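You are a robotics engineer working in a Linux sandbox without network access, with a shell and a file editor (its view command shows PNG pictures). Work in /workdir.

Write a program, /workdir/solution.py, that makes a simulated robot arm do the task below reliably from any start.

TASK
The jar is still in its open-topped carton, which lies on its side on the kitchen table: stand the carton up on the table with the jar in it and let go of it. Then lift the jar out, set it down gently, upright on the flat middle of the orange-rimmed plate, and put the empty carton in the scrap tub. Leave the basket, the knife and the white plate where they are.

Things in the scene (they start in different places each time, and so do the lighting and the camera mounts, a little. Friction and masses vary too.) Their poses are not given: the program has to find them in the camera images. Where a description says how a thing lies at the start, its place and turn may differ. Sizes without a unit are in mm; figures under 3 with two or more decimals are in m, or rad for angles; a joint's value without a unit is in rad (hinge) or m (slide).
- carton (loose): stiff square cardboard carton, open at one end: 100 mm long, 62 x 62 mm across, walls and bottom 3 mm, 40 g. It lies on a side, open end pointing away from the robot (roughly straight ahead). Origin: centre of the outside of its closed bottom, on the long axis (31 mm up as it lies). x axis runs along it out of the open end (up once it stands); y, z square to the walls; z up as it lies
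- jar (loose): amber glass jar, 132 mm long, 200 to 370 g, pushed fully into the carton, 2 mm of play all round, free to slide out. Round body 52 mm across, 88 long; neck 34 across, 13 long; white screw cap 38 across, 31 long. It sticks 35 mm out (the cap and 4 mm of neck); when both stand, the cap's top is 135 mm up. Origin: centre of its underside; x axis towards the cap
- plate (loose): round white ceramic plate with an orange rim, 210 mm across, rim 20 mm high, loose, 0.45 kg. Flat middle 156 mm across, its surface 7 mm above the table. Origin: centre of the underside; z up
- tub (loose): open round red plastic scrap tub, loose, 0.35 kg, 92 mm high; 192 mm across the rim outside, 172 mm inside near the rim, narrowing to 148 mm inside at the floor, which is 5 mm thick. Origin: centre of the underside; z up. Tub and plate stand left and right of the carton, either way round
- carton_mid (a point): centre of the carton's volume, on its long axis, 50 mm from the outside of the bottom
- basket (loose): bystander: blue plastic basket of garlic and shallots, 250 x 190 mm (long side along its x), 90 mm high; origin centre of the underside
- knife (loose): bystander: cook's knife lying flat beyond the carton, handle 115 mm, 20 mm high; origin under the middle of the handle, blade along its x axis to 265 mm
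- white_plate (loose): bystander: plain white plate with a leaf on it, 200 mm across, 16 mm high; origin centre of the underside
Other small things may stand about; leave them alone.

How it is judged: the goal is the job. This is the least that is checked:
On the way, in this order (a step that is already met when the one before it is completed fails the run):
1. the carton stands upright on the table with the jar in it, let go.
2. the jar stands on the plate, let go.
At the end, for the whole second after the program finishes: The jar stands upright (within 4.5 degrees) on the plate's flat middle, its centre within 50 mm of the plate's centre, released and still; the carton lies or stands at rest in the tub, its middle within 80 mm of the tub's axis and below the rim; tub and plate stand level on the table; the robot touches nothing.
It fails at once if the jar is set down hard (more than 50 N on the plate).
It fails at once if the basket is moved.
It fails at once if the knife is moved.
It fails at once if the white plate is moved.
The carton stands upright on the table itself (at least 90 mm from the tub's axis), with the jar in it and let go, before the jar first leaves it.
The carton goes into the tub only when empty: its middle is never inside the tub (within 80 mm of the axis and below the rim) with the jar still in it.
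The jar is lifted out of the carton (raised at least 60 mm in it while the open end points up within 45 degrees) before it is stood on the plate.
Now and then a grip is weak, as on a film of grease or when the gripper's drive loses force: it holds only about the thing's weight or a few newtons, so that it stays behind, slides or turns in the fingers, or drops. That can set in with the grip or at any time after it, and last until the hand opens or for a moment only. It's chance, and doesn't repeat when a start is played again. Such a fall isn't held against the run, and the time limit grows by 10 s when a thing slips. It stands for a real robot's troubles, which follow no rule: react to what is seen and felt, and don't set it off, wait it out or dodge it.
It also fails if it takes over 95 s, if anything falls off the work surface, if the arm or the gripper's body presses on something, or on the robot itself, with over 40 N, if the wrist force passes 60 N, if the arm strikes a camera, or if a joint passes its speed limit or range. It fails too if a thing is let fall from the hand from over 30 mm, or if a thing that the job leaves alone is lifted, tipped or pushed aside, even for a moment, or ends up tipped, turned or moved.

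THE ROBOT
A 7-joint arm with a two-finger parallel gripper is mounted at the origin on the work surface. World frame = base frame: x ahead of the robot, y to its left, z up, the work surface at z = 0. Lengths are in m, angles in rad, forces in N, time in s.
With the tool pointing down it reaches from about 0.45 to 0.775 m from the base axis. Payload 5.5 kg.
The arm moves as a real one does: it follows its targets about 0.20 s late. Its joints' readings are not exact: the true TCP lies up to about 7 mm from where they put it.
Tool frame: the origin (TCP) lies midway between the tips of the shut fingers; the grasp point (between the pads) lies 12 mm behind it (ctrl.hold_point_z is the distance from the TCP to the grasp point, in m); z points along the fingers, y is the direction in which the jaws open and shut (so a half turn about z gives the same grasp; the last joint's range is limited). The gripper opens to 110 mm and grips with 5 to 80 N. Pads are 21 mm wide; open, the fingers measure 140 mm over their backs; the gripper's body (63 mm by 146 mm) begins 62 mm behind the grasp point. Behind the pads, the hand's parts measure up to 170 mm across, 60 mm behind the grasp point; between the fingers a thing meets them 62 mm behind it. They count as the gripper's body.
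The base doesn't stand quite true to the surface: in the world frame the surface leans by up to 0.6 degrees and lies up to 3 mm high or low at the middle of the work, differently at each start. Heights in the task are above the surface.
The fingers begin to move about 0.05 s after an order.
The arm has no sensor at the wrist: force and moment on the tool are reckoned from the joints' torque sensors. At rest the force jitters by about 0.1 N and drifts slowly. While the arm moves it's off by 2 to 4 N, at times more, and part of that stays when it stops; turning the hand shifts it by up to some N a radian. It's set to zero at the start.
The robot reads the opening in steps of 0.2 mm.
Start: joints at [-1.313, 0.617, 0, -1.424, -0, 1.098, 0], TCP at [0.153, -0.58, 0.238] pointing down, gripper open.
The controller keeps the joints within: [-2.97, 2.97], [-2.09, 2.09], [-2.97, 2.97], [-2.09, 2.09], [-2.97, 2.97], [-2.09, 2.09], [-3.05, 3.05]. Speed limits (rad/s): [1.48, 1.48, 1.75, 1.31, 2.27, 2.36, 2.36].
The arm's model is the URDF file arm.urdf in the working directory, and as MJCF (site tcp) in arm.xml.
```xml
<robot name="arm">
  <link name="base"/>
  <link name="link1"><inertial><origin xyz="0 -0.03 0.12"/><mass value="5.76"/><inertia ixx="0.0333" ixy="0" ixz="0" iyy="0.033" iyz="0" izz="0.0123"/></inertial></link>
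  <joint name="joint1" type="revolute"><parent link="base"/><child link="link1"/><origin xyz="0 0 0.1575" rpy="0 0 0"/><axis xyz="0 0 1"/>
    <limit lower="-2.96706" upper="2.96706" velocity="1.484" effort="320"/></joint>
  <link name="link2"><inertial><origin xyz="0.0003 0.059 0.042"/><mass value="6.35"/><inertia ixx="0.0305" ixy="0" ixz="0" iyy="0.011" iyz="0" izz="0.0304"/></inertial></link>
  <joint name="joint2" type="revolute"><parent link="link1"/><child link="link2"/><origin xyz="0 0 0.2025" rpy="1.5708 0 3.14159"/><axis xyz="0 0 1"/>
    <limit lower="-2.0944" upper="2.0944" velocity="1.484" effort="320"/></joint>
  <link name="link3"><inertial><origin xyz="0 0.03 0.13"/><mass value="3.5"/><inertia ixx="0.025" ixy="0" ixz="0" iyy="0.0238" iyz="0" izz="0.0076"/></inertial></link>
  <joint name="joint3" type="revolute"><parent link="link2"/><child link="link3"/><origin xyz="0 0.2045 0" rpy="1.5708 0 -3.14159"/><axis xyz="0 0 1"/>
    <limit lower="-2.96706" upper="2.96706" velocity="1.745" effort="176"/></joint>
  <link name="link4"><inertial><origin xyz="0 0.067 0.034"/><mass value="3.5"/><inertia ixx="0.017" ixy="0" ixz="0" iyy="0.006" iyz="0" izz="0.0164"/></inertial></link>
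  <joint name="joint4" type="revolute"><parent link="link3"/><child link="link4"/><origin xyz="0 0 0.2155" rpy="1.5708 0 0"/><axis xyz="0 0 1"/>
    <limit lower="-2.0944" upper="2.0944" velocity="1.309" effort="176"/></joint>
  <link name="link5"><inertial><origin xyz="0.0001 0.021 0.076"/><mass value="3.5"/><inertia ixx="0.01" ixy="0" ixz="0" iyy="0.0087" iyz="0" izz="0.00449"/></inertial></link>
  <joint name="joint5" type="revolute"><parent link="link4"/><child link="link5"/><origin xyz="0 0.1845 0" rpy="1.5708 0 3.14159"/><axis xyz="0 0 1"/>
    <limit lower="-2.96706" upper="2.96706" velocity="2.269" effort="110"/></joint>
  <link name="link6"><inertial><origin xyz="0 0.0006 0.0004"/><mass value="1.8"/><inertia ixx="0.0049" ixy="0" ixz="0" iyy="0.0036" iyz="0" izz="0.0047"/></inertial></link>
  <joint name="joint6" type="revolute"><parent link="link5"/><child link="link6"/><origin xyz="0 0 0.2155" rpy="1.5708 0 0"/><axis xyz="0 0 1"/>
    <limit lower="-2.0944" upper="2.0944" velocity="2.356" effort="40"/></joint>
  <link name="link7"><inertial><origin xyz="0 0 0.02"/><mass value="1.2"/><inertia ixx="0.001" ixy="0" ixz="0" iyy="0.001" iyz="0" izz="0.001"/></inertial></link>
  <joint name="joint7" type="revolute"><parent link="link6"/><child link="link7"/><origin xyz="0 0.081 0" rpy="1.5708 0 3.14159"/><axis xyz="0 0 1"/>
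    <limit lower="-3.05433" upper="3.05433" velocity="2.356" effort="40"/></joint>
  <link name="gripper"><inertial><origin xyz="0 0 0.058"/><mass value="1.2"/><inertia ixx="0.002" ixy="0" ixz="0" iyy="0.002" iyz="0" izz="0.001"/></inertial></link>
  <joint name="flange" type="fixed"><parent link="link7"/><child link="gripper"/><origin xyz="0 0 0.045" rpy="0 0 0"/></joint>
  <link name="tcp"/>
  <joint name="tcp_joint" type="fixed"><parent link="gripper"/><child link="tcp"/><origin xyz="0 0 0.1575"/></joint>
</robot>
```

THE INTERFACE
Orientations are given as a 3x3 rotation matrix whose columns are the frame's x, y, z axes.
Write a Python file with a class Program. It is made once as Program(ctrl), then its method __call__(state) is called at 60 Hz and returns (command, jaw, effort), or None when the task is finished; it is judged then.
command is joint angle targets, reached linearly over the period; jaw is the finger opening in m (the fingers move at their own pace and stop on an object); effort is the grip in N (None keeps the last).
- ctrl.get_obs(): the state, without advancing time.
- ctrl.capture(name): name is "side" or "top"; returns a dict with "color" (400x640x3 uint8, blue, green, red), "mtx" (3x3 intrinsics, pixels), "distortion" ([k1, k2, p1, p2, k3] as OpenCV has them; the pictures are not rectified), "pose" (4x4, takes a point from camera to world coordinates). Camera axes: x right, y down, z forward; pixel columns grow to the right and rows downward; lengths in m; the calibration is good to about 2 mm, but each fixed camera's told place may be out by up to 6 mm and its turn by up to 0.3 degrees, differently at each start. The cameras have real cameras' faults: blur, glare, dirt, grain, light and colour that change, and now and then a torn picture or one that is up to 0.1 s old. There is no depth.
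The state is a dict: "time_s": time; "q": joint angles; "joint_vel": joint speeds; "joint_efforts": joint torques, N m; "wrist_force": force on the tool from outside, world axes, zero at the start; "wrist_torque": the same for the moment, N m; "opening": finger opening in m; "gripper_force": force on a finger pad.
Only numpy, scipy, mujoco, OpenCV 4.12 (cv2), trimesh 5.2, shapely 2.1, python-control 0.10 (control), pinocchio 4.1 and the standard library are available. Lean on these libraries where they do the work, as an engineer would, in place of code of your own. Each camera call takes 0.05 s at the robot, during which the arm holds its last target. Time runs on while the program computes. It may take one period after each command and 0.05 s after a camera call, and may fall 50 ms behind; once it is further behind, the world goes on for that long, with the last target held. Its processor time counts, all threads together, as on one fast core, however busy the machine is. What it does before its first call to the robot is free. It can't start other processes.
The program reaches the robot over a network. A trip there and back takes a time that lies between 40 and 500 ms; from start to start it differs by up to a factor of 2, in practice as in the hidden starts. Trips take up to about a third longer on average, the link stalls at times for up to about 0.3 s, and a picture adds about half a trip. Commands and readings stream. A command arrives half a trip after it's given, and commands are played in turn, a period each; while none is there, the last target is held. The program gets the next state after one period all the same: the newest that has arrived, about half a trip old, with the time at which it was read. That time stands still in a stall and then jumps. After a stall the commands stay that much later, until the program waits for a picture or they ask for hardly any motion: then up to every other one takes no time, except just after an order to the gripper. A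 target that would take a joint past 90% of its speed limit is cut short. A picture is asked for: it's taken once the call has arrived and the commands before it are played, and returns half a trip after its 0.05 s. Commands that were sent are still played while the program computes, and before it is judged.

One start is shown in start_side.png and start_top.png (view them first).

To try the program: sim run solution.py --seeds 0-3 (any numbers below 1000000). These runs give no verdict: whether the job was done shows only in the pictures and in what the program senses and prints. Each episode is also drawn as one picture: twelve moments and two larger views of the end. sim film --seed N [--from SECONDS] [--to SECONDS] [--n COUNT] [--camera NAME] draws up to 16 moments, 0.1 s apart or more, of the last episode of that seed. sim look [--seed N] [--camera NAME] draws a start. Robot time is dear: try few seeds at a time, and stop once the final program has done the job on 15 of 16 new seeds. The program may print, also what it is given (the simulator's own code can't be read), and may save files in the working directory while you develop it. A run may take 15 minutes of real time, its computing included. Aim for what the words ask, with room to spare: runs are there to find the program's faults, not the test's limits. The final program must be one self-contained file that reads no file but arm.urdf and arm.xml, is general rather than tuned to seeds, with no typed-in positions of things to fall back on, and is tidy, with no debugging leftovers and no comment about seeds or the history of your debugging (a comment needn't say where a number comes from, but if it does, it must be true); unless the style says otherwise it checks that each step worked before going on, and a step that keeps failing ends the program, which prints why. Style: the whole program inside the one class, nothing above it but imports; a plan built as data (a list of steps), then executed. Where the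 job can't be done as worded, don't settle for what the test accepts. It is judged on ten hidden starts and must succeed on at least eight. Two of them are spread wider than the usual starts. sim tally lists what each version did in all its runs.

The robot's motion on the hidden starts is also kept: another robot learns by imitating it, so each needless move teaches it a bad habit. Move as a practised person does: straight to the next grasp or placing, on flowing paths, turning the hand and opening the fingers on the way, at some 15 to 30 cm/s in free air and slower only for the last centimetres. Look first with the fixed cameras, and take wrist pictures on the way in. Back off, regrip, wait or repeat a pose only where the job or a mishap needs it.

View /workdir/start_side.png

View /workdir/start_top.png

```bash
cd /workdir; ls -la; cat arm.xml; sim --help; nproc; python -V
```

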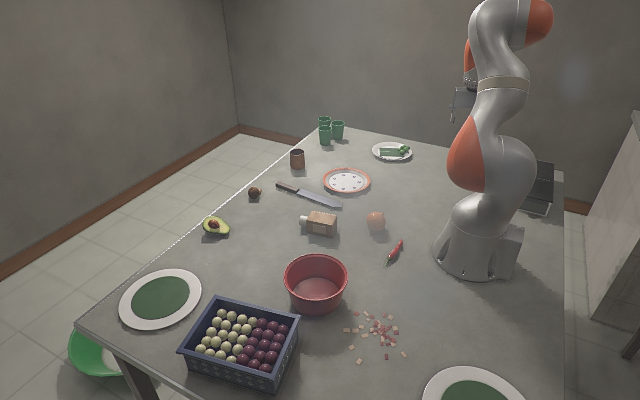

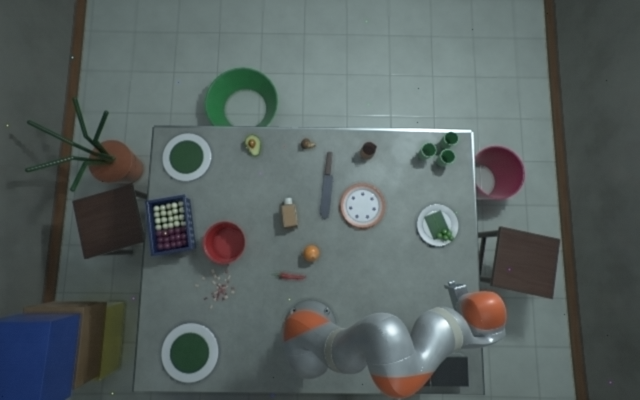

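```text
total 572
drwxr-xr-x  3 agent agent   4096 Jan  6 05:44 .
drwxr-xr-x 23 root  root    4096 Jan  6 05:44 ..
-rw-r--r--  1 agent agent   3287 Jan  1  1970 arm.urdf
-rw-r--r--  1 agent agent   2241 Jan  1  1970 arm.xml
drwxr-xr-x  2 agent agent   4096 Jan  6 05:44 pics
-rw-r--r--  1 agent agent 312980 Jan  1  1970 start_side.png
-rw-r--r--  1 agent agent 246134 Jan  1  1970 start_top.png
<mujoco model="arm">
  <compiler angle="radian" eulerseq="XYZ"/>
  <worldbody>
    <body name="link1" pos="0 0 0.1575" euler="0 0 0">
      <joint name="joint1" axis="0 0 1" range="-2.96706 2.96706" armature="6.61"/>
      <inertial pos="0 -0.03 0.12" mass="5.76" fullinertia="0.0333 0.033 0.0123 0 0 0"/>
      <body name="link2" pos="0 0 0.2025" euler="1.5708 0 3.14159">
        <joint name="joint2" axis="0 0 1" range="-2.0944 2.0944" armature="6.61"/>
        <inertial pos="0.0003 0.059 0.042" mass="6.35" fullinertia="0.0305 0.011 0.0304 0 0 0"/>
        <body name="link3" pos="0 0.2045 0" euler="1.5708 0 -3.14159">
          <joint name="joint3" axis="0 0 1" range="-2.96706 2.96706" armature="3.13"/>
          <inertial pos="0 0.03 0.13" mass="3.5" fullinertia="0.025 0.0238 0.0076 0 0 0"/>
          <body name="link4" pos="0 0 0.2155" euler="1.5708 0 0">
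            <joint name="joint4" axis="0 0 1" range="-2.0944 2.0944" armature="3.13"/>
            <inertial pos="0 0.067 0.034" mass="3.5" fullinertia="0.017 0.006 0.0164 0 0 0"/>
            <body name="link5" pos="0 0.1845 0" euler="1.5708 0 3.14159">
              <joint name="joint5" axis="0 0 1" range="-2.96706 2.96706" armature="1.76"/>
              <inertial pos="0.0001 0.021 0.076" mass="3.5" fullinertia="0.01 0.0087 0.00449 0 0 0"/>
              <body name="link6" pos="0 0 0.2155" euler="1.5708 0 0">
                <joint name="joint6" axis="0 0 1" range="-2.0944 2.0944" armature="0.514"/>
                <inertial pos="0 0.0006 0.0004" mass="1.8" fullinertia="0.0049 0.0036 0.0047 0 0 0"/>
                <body name="link7" pos="0 0.081 0" euler="1.5708 0 3.14159">
                  <joint name="joint7" axis="0 0 1" range="-3.05433 3.05433" armature="0.504"/>
                  <inertial pos="0 0 0.02" mass="1.2" fullinertia="0.001 0.001 0.001 0 0 0"/>
                  <body name="gripper" pos="0 0 0.045" euler="0 0 0">
                    <inertial pos="0 0 0.058" mass="1.2" diaginertia="0.002 0.002 0.001"/>
                    <site name="tcp" pos="0 0 0.1575"/>
                  </body>
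                </body>
              </body>
            </body>
          </body>
        </body>
      </body>
    </body>
  </worldbody>
</mujoco>usage: sim [-h] {run,look,film,tally} ...

positional arguments:
  {run,look,film,tally}

options:
  -h, --help            show this help message and exit
4
Python 3.13.15
```

```bash
cd /workdir; for c in run look film tally; do sim $c --help; done; ls pics; sim tally
```

```bash
cd /workdir; python -c "
import cv2
for n,(x0,y0,x1,y1) in dict(side=(240,130,440,330),top=(190,130,400,310)).items():
    im=cv2.imread(f'start_{n}.png'); cv2.imwrite(f'/tmp/z_{n}.png',cv2.resize(im[y0:y1,x0:x1],None,fx=5,fy=5,interpolation=cv2.INTER_CUBIC))
"; time sim look --seed 1
```

```text
usage: sim run [-h] [--seeds SEEDS] [--film] program

positional arguments:
  program

options:
  -h, --help     show this help message and exit
  --seeds SEEDS
  --film
usage: sim look [-h] [--seed SEED] [--camera CAMERA]

options:
  -h, --help       show this help message and exit
  --seed SEED
  --camera CAMERA
usage: sim film [-h] [--seed SEED] [--from START] [--to STOP] [--n N]
                [--camera CAMERA]

options:
  -h, --help       show this help message and exit
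  --seed SEED
  --from START
  --to STOP
  --n N
  --camera CAMERA
usage: sim tally [-h] [program]

positional arguments:
  program

options:
  -h, --help  show this help message and exit
no runs yet
```

```text
picture: /workdir/pics/look_1.png

real	0m3.199s
user	0m0.027s
sys	0m0.007s
```

View /tmp/z_side.png

View /tmp/z_top.png

View /workdir/pics/look_1.png

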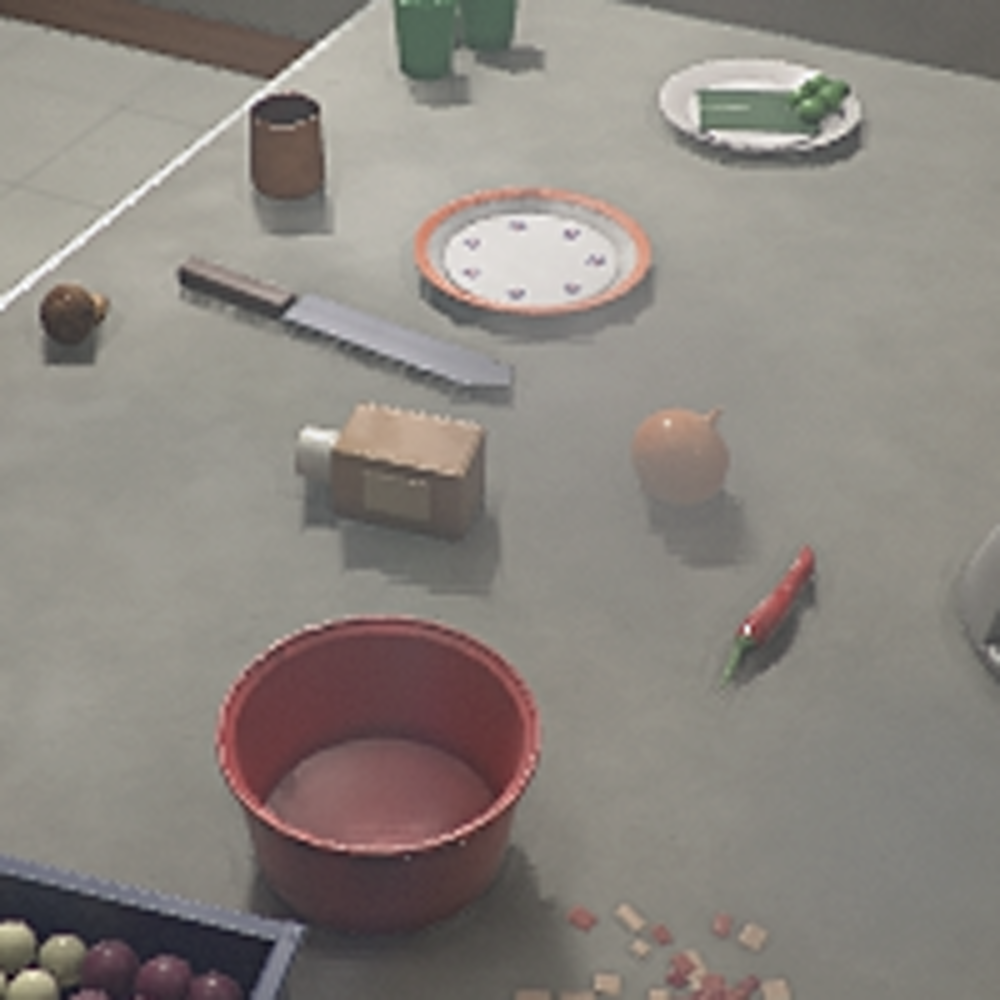

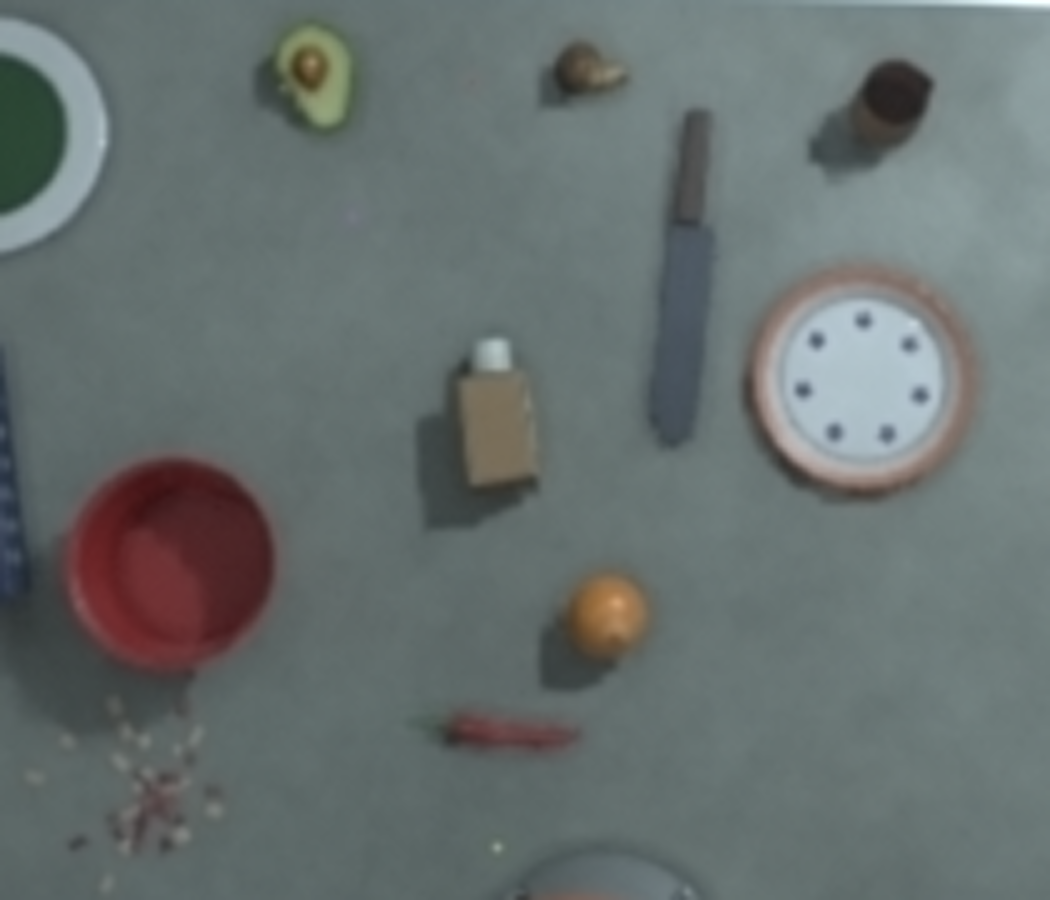

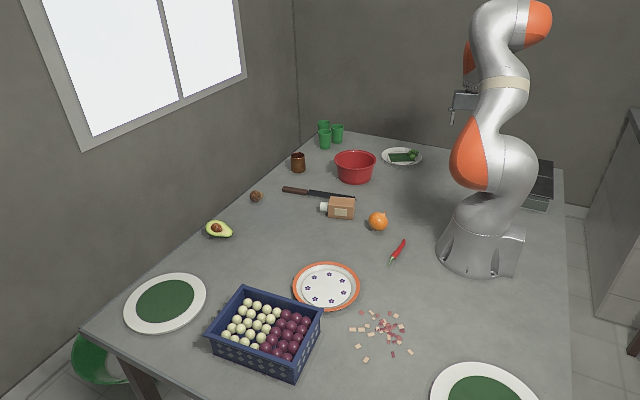

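```bash
cd /workdir; mkdir -p dev data; cat > dev/cap.py <<'E'
import numpy as np, pickle, time, os
class Program:
    def __init__(s, ctrl):
        s.c=ctrl; s.n=0; s.out=[]
        print([a for a in dir(ctrl) if not a.startswith('_')], ctrl.hold_point_z)
    def __call__(s, st):
        s.n+=1
        if s.n==1:
            print(st); s.q=np.array(st['q'])
            for k in range(2):
              for n in ('top','side'):
                d=s.c.capture(n); s.out.append((n,d)); print(n, s.c.get_obs()['time_s'])
            for n,d in s.out[:2]: print(n,{k:np.round(v,4).tolist() for k,v in d.items() if k!='color'})
            pickle.dump(s.out,open('/workdir/data/cap_%d.pkl'%time.time_ns(),'wb'))
        if s.n>3: return None
        return s.q,0.11,None
E
time sim run dev/cap.py --seeds 0-7; ls data pics
```

```text
seed 0: ran (2.18 s)
  peaks (forces smoothed over 0.04 s; joint_speed as a share of its limit): {'wrist_N': 0.03, 'joint_speed': 0.0}
  printed:
    ['MotionError', 'capture', 'get_obs', 'hold_point_z'] 0.0125
    {'time_s': 0.0, 'q': array([-1.31300787e+00,  6.17295829e-01,  1.51393815e-05, -1.42439659e+00,
            4.49722864e-08,  1.09827913e+00,  1.48560546e-05]), 'joint_vel': array([-0.00310504, -0.00139628, -0.00250901, -0.00048258,  0.00129082,
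            0.0041888 ,  0.000608  ]), 'joint_efforts': array([-7.52361281e-02, -6.03080175e+01, -5.22954817e-01,  2.46750790e+01,
           -6.33058625e-01,  1.67798281e-02,  1.17327846e-02]), 'wrist_force': array([0., 0., 0.]), 'wrist_torque': array([-0.0014829 , -0.0009592 , -0.00223052]), 'gripper_force': 0.0, 'opening': 0.110514}
    top 0.1333
    side 0.3667
    top 0.55
    side 0.7167
    top {'mtx': [[366.4778, 0.0, 319.5], [0.0, 366.4778, 199.5], [0.0, 0.0, 1.0]], 'distortion': [-0.05, 0.06, 0.0, 0.0, 0.0], 'pose': [[-0.0073, -0.9908, 0.135, 0.3635], [-1.0, 0.0079, 0.0039, -0.0361], [-0.0049, -0.135, -0.9908, 1.7328], [0.0, 0.0, 0.0, 1.0]]}
    side {'mtx': [[384.5444, 0.0, 319.5], [0.0, 384.5444, 199.5], [0.0, 0.0, 1.0]], 'distortion': [-0.0, 0.0, 0.0, 0.0, 0.0], 'pose': [[-0.8825, -0.2702, 0.3849, 0.0037], [-0.4701, 0.4837, -0.7383, 1.1014], [0.0133, -0.8325, -0.5539, 0.8955], [0.0, 0.0, 0.0, 1.0]]}
seed 1: ran (1.88 s)
  peaks (forces smoothed over 0.04 s; joint_speed as a share of its limit): {'wrist_N': 0.03, 'joint_speed': 0.0}
  printed:
    ['MotionError', 'capture', 'get_obs', 'hold_point_z'] 0.0125
    {'time_s': 0.0, 'q': array([-1.31299847e+00,  6.17304591e-01,  1.88149394e-06, -1.42440596e+00,
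            2.56304283e-06,  1.09830455e+00, -4.04586997e-06]), 'joint_vel': array([-0.0023603 , -0.00014823,  0.00296943,  0.00178185,  0.00212385,
            0.00104996,  0.00130976]), 'joint_efforts': array([ 4.94573660e-01, -6.04229266e+01, -2.43419956e-01,  2.46271022e+01,
           -5.91989060e-01,  3.50385422e-02,  1.15163006e-02]), 'wrist_force': array([0., 0., 0.]), 'wrist_torque': array([ 0.0022011 , -0.00503602,  0.00148996]), 'gripper_force': 0.0, 'opening': 0.110514}
    top 0.1
    side 0.2333
    top 0.3583
    side 0.475
    top {'mtx': [[366.4778, 0.0, 319.5], [0.0, 366.4778, 199.5], [0.0, 0.0, 1.0]], 'distortion': [-0.05, 0.06, 0.0, 0.0, 0.0], 'pose': [[-0.02, -0.991, 0.1327, 0.3602], [-0.9998, 0.0204, 0.0016, -0.0149], [-0.0043, -0.1327, -0.9912, 1.7531], [0.0, 0.0, 0.0, 1.0]]}
    side {'mtx': [[384.5444, 0.0, 319.5], [0.0, 384.5444, 199.5], [0.0, 0.0, 1.0]], 'distortion': [-0.0, 0.0, 0.0, 0.0, 0.0], 'pose': [[-0.8945, -0.2411, 0.3766, 0.0105], [-0.447, 0.5021, -0.7403, 1.1212], [-0.0106, -0.8305, -0.5568, 0.9049], [0.0, 0.0, 0.0, 1.0]]}
seed 2: ran (2.09 s)
  peaks (forces smoothed over 0.04 s; joint_speed as a share of its limit): {'wrist_N': 0.04, 'joint_speed': 0.0}
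  printed:
    ['MotionError', 'capture', 'get_obs', 'hold_point_z'] 0.0125
    {'time_s': 0.0, 'q': array([-1.31298551e+00,  6.17304836e-01,  7.90869662e-06, -1.42439748e+00,
           -7.77270800e-06,  1.09831203e+00,  2.29464979e-06]), 'joint_vel': array([ 0.0017565 ,  0.00122596,  0.00176831, -0.00188729,  0.0014895 ,
            0.00125633,  0.00014365]), 'joint_efforts': array([-2.10913361e-01, -6.02782763e+01, -6.01175872e-01,  2.46881563e+01,
           -6.36780952e-01,  1.50487016e-02, -1.99126056e-03]), 'wrist_force': array([0., 0., 0.]), 'wrist_torque': array([ 0.00055434,  0.00289203, -0.00157511]), 'gripper_force': 0.0, 'opening': 0.110514}
    top 0.2167
    side 0.375
    top 0.5167
    side 0.675
    top {'mtx': [[366.4778, 0.0, 319.5], [0.0, 366.4778, 199.5], [0.0, 0.0, 1.0]], 'distortion': [-0.05, 0.06, 0.0, 0.0, 0.0], 'pose': [[0.0145, -0.9899, 0.1411, 0.354], [-0.9998, -0.016, -0.0097, -0.0111], [0.0118, -0.1409, -0.99, 1.7557], [0.0, 0.0, 0.0, 1.0]]}
    side {'mtx': [[384.5444, 0.0, 319.5], [0.0, 384.5444, 199.5], [0.0, 0.0, 1.0]], 'distortion': [-0.0, 0.0, 0.0, 0.0, 0.0], 'pose': [[-0.8834, -0.2609, 0.3892, -0.0023], [-0.4685, 0.4954, -0.7314, 1.1182], [-0.002, -0.8286, -0.5599, 0.9289], [0.0, 0.0, 0.0, 1.0]]}
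seed 3: ran (1.87 s)
  peaks (forces smoothed over 0.04 s; joint_speed as a share of its limit): {'wrist_N': 0.03, 'joint_speed': 0.0}
  printed:
    ['MotionError', 'capture', 'get_obs', 'hold_point_z'] 0.0125
    {'time_s': 0.0, 'q': array([-1.31299477e+00,  6.17303154e-01, -1.62189287e-06, -1.42439870e+00,
            1.55060548e-05,  1.09829937e+00,  5.51166245e-06]), 'joint_vel': array([ 1.81520626e-04,  1.42026086e-03, -5.76888379e-04, -1.75900738e-03,
           -7.71921776e-05, -1.91346766e-03, -4.96321426e-05]), 'joint_efforts': array([-6.15192105e-01, -6.04745502e+01, -8.01092836e-01,  2.45815390e+01,
           -6.55807421e-01,  4.20289585e-02,  1.40644348e-02]), 'wrist_force': array([0., 0., 0.]), 'wrist_torque': array([-0.00146493, -0.00203652, -0.00311419]), 'gripper_force': 0.0, 'opening': 0.110514}
    top 0.1
    side 0.225
    top 0.35
    side 0.4667
    top {'mtx': [[366.4778, 0.0, 319.5], [0.0, 366.4778, 199.5], [0.0, 0.0, 1.0]], 'distortion': [-0.05, 0.06, 0.0, 0.0, 0.0], 'pose': [[0.0233, -0.9915, 0.1276, 0.3527], [-0.9997, -0.0224, 0.0086, -0.0207], [-0.0057, -0.1278, -0.9918, 1.7529], [0.0, 0.0, 0.0, 1.0]]}
    side {'mtx': [[384.5444, 0.0, 319.5], [0.0, 384.5444, 199.5], [0.0, 0.0, 1.0]], 'distortion': [-0.0, 0.0, 0.0, 0.0, 0.0], 'pose': [[-0.8876, -0.2431, 0.3913, -0.0257], [-0.4607, 0.4687, -0.7537, 1.1276], [-0.0002, -0.8493, -0.528, 0.8821], [0.0, 0.0, 0.0, 1.0]]}
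seed 4: ran (2.02 s)
  peaks (forces smoothed over 0.04 s; joint_speed as a share of its limit): {'wrist_N': 0.04, 'joint_speed': 0.0}
  printed:
    ['MotionError', 'capture', 'get_obs', 'hold_point_z'] 0.0125
    {'time_s': 0.0, 'q': array([-1.31299621e+00,  6.17304935e-01,  5.20871524e-06, -1.42439095e+00,
            4.54883352e-06,  1.09829873e+00, -1.53221176e-05]), 'joint_vel': array([-0.00092812, -0.00141911, -0.00157846,  0.00077405,  0.00105806,
           -0.00020486, -0.00020936]), 'joint_efforts': array([ 3.74675611e-01, -6.05053786e+01, -3.20753542e-01,  2.45854392e+01,
           -6.11293924e-01,  5.35480089e-02, -5.13163209e-03]), 'wrist_force': array([0., 0., 0.]), 'wrist_torque': array([ 0.00578435, -0.00415456,  0.00621173]), 'gripper_force': 0.0, 'opening': 0.110514}
    top 0.1333
    side 0.2667
    top 0.4417
    side 0.5917
    top {'mtx': [[366.4778, 0.0, 319.5], [0.0, 366.4778, 199.5], [0.0, 0.0, 1.0]], 'distortion': [-0.05, 0.06, 0.0, 0.0, 0.0], 'pose': [[0.0119, -0.9906, 0.1366, 0.3571], [-0.9999, -0.0108, 0.0086, -0.0258], [-0.0071, -0.1367, -0.9906, 1.759], [0.0, 0.0, 0.0, 1.0]]}
    side {'mtx': [[384.5444, 0.0, 319.5], [0.0, 384.5444, 199.5], [0.0, 0.0, 1.0]], 'distortion': [-0.0, 0.0, 0.0, 0.0, 0.0], 'pose': [[-0.8968, -0.2582, 0.3593, 0.0241], [-0.4424, 0.5037, -0.742, 1.0951], [0.0106, -0.8244, -0.566, 0.9197], [0.0, 0.0, 0.0, 1.0]]}
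seed 5: ran (2.18 s)
  peaks (forces smoothed over 0.04 s; joint_speed as a share of its limit): {'wrist_N': 0.03, 'joint_speed': 0.0}
  printed:
    ['MotionError', 'capture', 'get_obs', 'hold_point_z'] 0.0125
    {'time_s': 0.0, 'q': array([-1.31299405e+00,  6.17294912e-01,  2.83084767e-06, -1.42441313e+00,
            6.53411113e-06,  1.09828658e+00, -1.82327923e-05]), 'joint_vel': array([-0.00133821, -0.00298317,  0.00083899, -0.00028183,  0.00126578,
           -0.00333024, -0.00173819]), 'joint_efforts': array([-1.12885349e-01, -6.02207012e+01, -5.43055054e-01,  2.47042046e+01,
           -6.41354102e-01,  4.53678855e-03,  1.69080957e-02]), 'wrist_force': array([0., 0., 0.]), 'wrist_torque': array([-0.00048884,  0.00130848,  0.00209751]), 'gripper_force': 0.0, 'opening': 0.110514}
    top 0.1083
    side 0.4667
    top 0.6083
    side 0.75
    top {'mtx': [[366.4778, 0.0, 319.5], [0.0, 366.4778, 199.5], [0.0, 0.0, 1.0]], 'distortion': [-0.05, 0.06, 0.0, 0.0, 0.0], 'pose': [[-0.0161, -0.9911, 0.1321, 0.356], [-0.9999, 0.0157, -0.0042, -0.019], [0.0021, -0.1322, -0.9912, 1.7416], [0.0, 0.0, 0.0, 1.0]]}
    side {'mtx': [[384.5444, 0.0, 319.5], [0.0, 384.5444, 199.5], [0.0, 0.0, 1.0]], 'distortion': [-0.0, 0.0, 0.0, 0.0, 0.0], 'pose': [[-0.8921, -0.2276, 0.3904, -0.0137], [-0.451, 0.5011, -0.7385, 1.1095], [-0.0275, -0.8349, -0.5497, 0.9153], [0.0, 0.0, 0.0, 1.0]]}
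seed 6: ran (1.96 s)
  peaks (forces smoothed over 0.04 s; joint_speed as a share of its limit): {'wrist_N': 0.03, 'joint_speed': 0.0}
  printed:
    ['MotionError', 'capture', 'get_obs', 'hold_point_z'] 0.0125
    {'time_s': 0.0, 'q': array([-1.31300863e+00,  6.17293256e-01,  2.34174041e-06, -1.42440266e+00,
           -1.08697662e-05,  1.09831037e+00, -1.75013431e-06]), 'joint_vel': array([ 0.00018211, -0.00149905, -0.00101276,  0.00082261,  0.00071716,
           -0.00067708,  0.00020917]), 'joint_efforts': array([ 4.04675832e-01, -6.03573392e+01, -2.97848611e-01,  2.46451473e+01,
           -6.19849667e-01,  3.08247475e-02,  2.66497771e-03]), 'wrist_force': array([0., 0., 0.]), 'wrist_torque': array([0.00254479, 0.00092608, 0.00118029]), 'gripper_force': 0.0, 'opening': 0.110514}
    top 0.1083
    side 0.2667
    top 0.4083
    side 0.5417
    top {'mtx': [[366.4778, 0.0, 319.5], [0.0, 366.4778, 199.5], [0.0, 0.0, 1.0]], 'distortion': [-0.05, 0.06, 0.0, 0.0, 0.0], 'pose': [[0.0127, -0.993, 0.1177, 0.3952], [-0.9999, -0.0129, -0.0006, -0.033], [0.0021, -0.1177, -0.993, 1.7485], [0.0, 0.0, 0.0, 1.0]]}
    side {'mtx': [[384.5444, 0.0, 319.5], [0.0, 384.5444, 199.5], [0.0, 0.0, 1.0]], 'distortion': [-0.0, 0.0, 0.0, 0.0, 0.0], 'pose': [[-0.8873, -0.2706, 0.3735, 0.0101], [-0.4605, 0.474, -0.7505, 1.1053], [0.0261, -0.8379, -0.5452, 0.9082], [0.0, 0.0, 0.0, 1.0]]}
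seed 7: ran (2.02 s)
  peaks (forces smoothed over 0.04 s; joint_speed as a share of its limit): {'wrist_N': 0.03, 'joint_speed': 0.0}
  printed:
    ['MotionError', 'capture', 'get_obs', 'hold_point_z'] 0.0125
    {'time_s': 0.0, 'q': array([-1.31300520e+00,  6.17305191e-01,  2.04903324e-07, -1.42441679e+00,
            4.64491173e-06,  1.09828974e+00, -2.26158379e-06]), 'joint_vel': array([ 2.60887683e-05,  6.43472237e-04,  2.51050511e-03, -1.28587166e-03,
            1.02929520e-03,  1.69209288e-03, -1.18964902e-03]), 'joint_efforts': array([-3.72329342e-01, -6.02715740e+01, -6.99491499e-01,  2.47086497e+01,
           -6.53169009e-01, -1.31222265e-03,  1.26778912e-02]), 'wrist_force': array([0., 0., 0.]), 'wrist_torque': array([-0.00310635,  0.00208028,  0.00563561]), 'gripper_force': 0.0, 'opening': 0.110514}
    top 0.1083
    side 0.275
    top 0.4333
    side 0.5917
    top {'mtx': [[366.4778, 0.0, 319.5], [0.0, 366.4778, 199.5], [0.0, 0.0, 1.0]], 'distortion': [-0.05, 0.06, 0.0, 0.0, 0.0], 'pose': [[0.0297, -0.9883, 0.1495, 0.3344], [-0.9994, -0.0271, 0.0192, -0.0394], [-0.0149, -0.15, -0.9886, 1.7354], [0.0, 0.0, 0.0, 1.0]]}
    side {'mtx': [[384.5444, 0.0, 319.5], [0.0, 384.5444, 199.5], [0.0, 0.0, 1.0]], 'distortion': [-0.0, 0.0, 0.0, 0.0, 0.0], 'pose': [[-0.8896, -0.237, 0.3904, -0.0192], [-0.4556, 0.52, -0.7225, 1.0947], [-0.0318, -0.8206, -0.5706, 0.9145], [0.0, 0.0, 0.0, 1.0]]}
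seed 0 drawn, picture: /workdir/pics/film_8_0.png
seed 1 drawn, picture: /workdir/pics/film_8_1.png
seed 2 drawn, picture: /workdir/pics/film_8_2.png
seed 3 drawn, picture: /workdir/pics/film_8_3.png
seed 4 drawn, picture: /workdir/pics/film_8_4.png
seed 5 drawn, picture: /workdir/pics/film_8_5.png
seed 6 drawn, picture: /workdir/pics/film_8_6.png
seed 7 drawn, picture: /workdir/pics/film_8_7.png
8 run
data:
cap_1799214315333610013.pkl
cap_1799214315457118195.pkl
cap_1799214316005378133.pkl
cap_1799214316810145605.pkl
cap_1799214323121133369.pkl
cap_1799214323406975701.pkl
cap_1799214323840976056.pkl
cap_1799214324523760205.pkl

pics:
film_8_0.png
film_8_1.png
film_8_2.png
film_8_3.png
film_8_4.png
film_8_5.png
film_8_6.png
film_8_7.png
look_1.png

real	0m21.307s
user	0m0.029s
sys	0m0.005s
```

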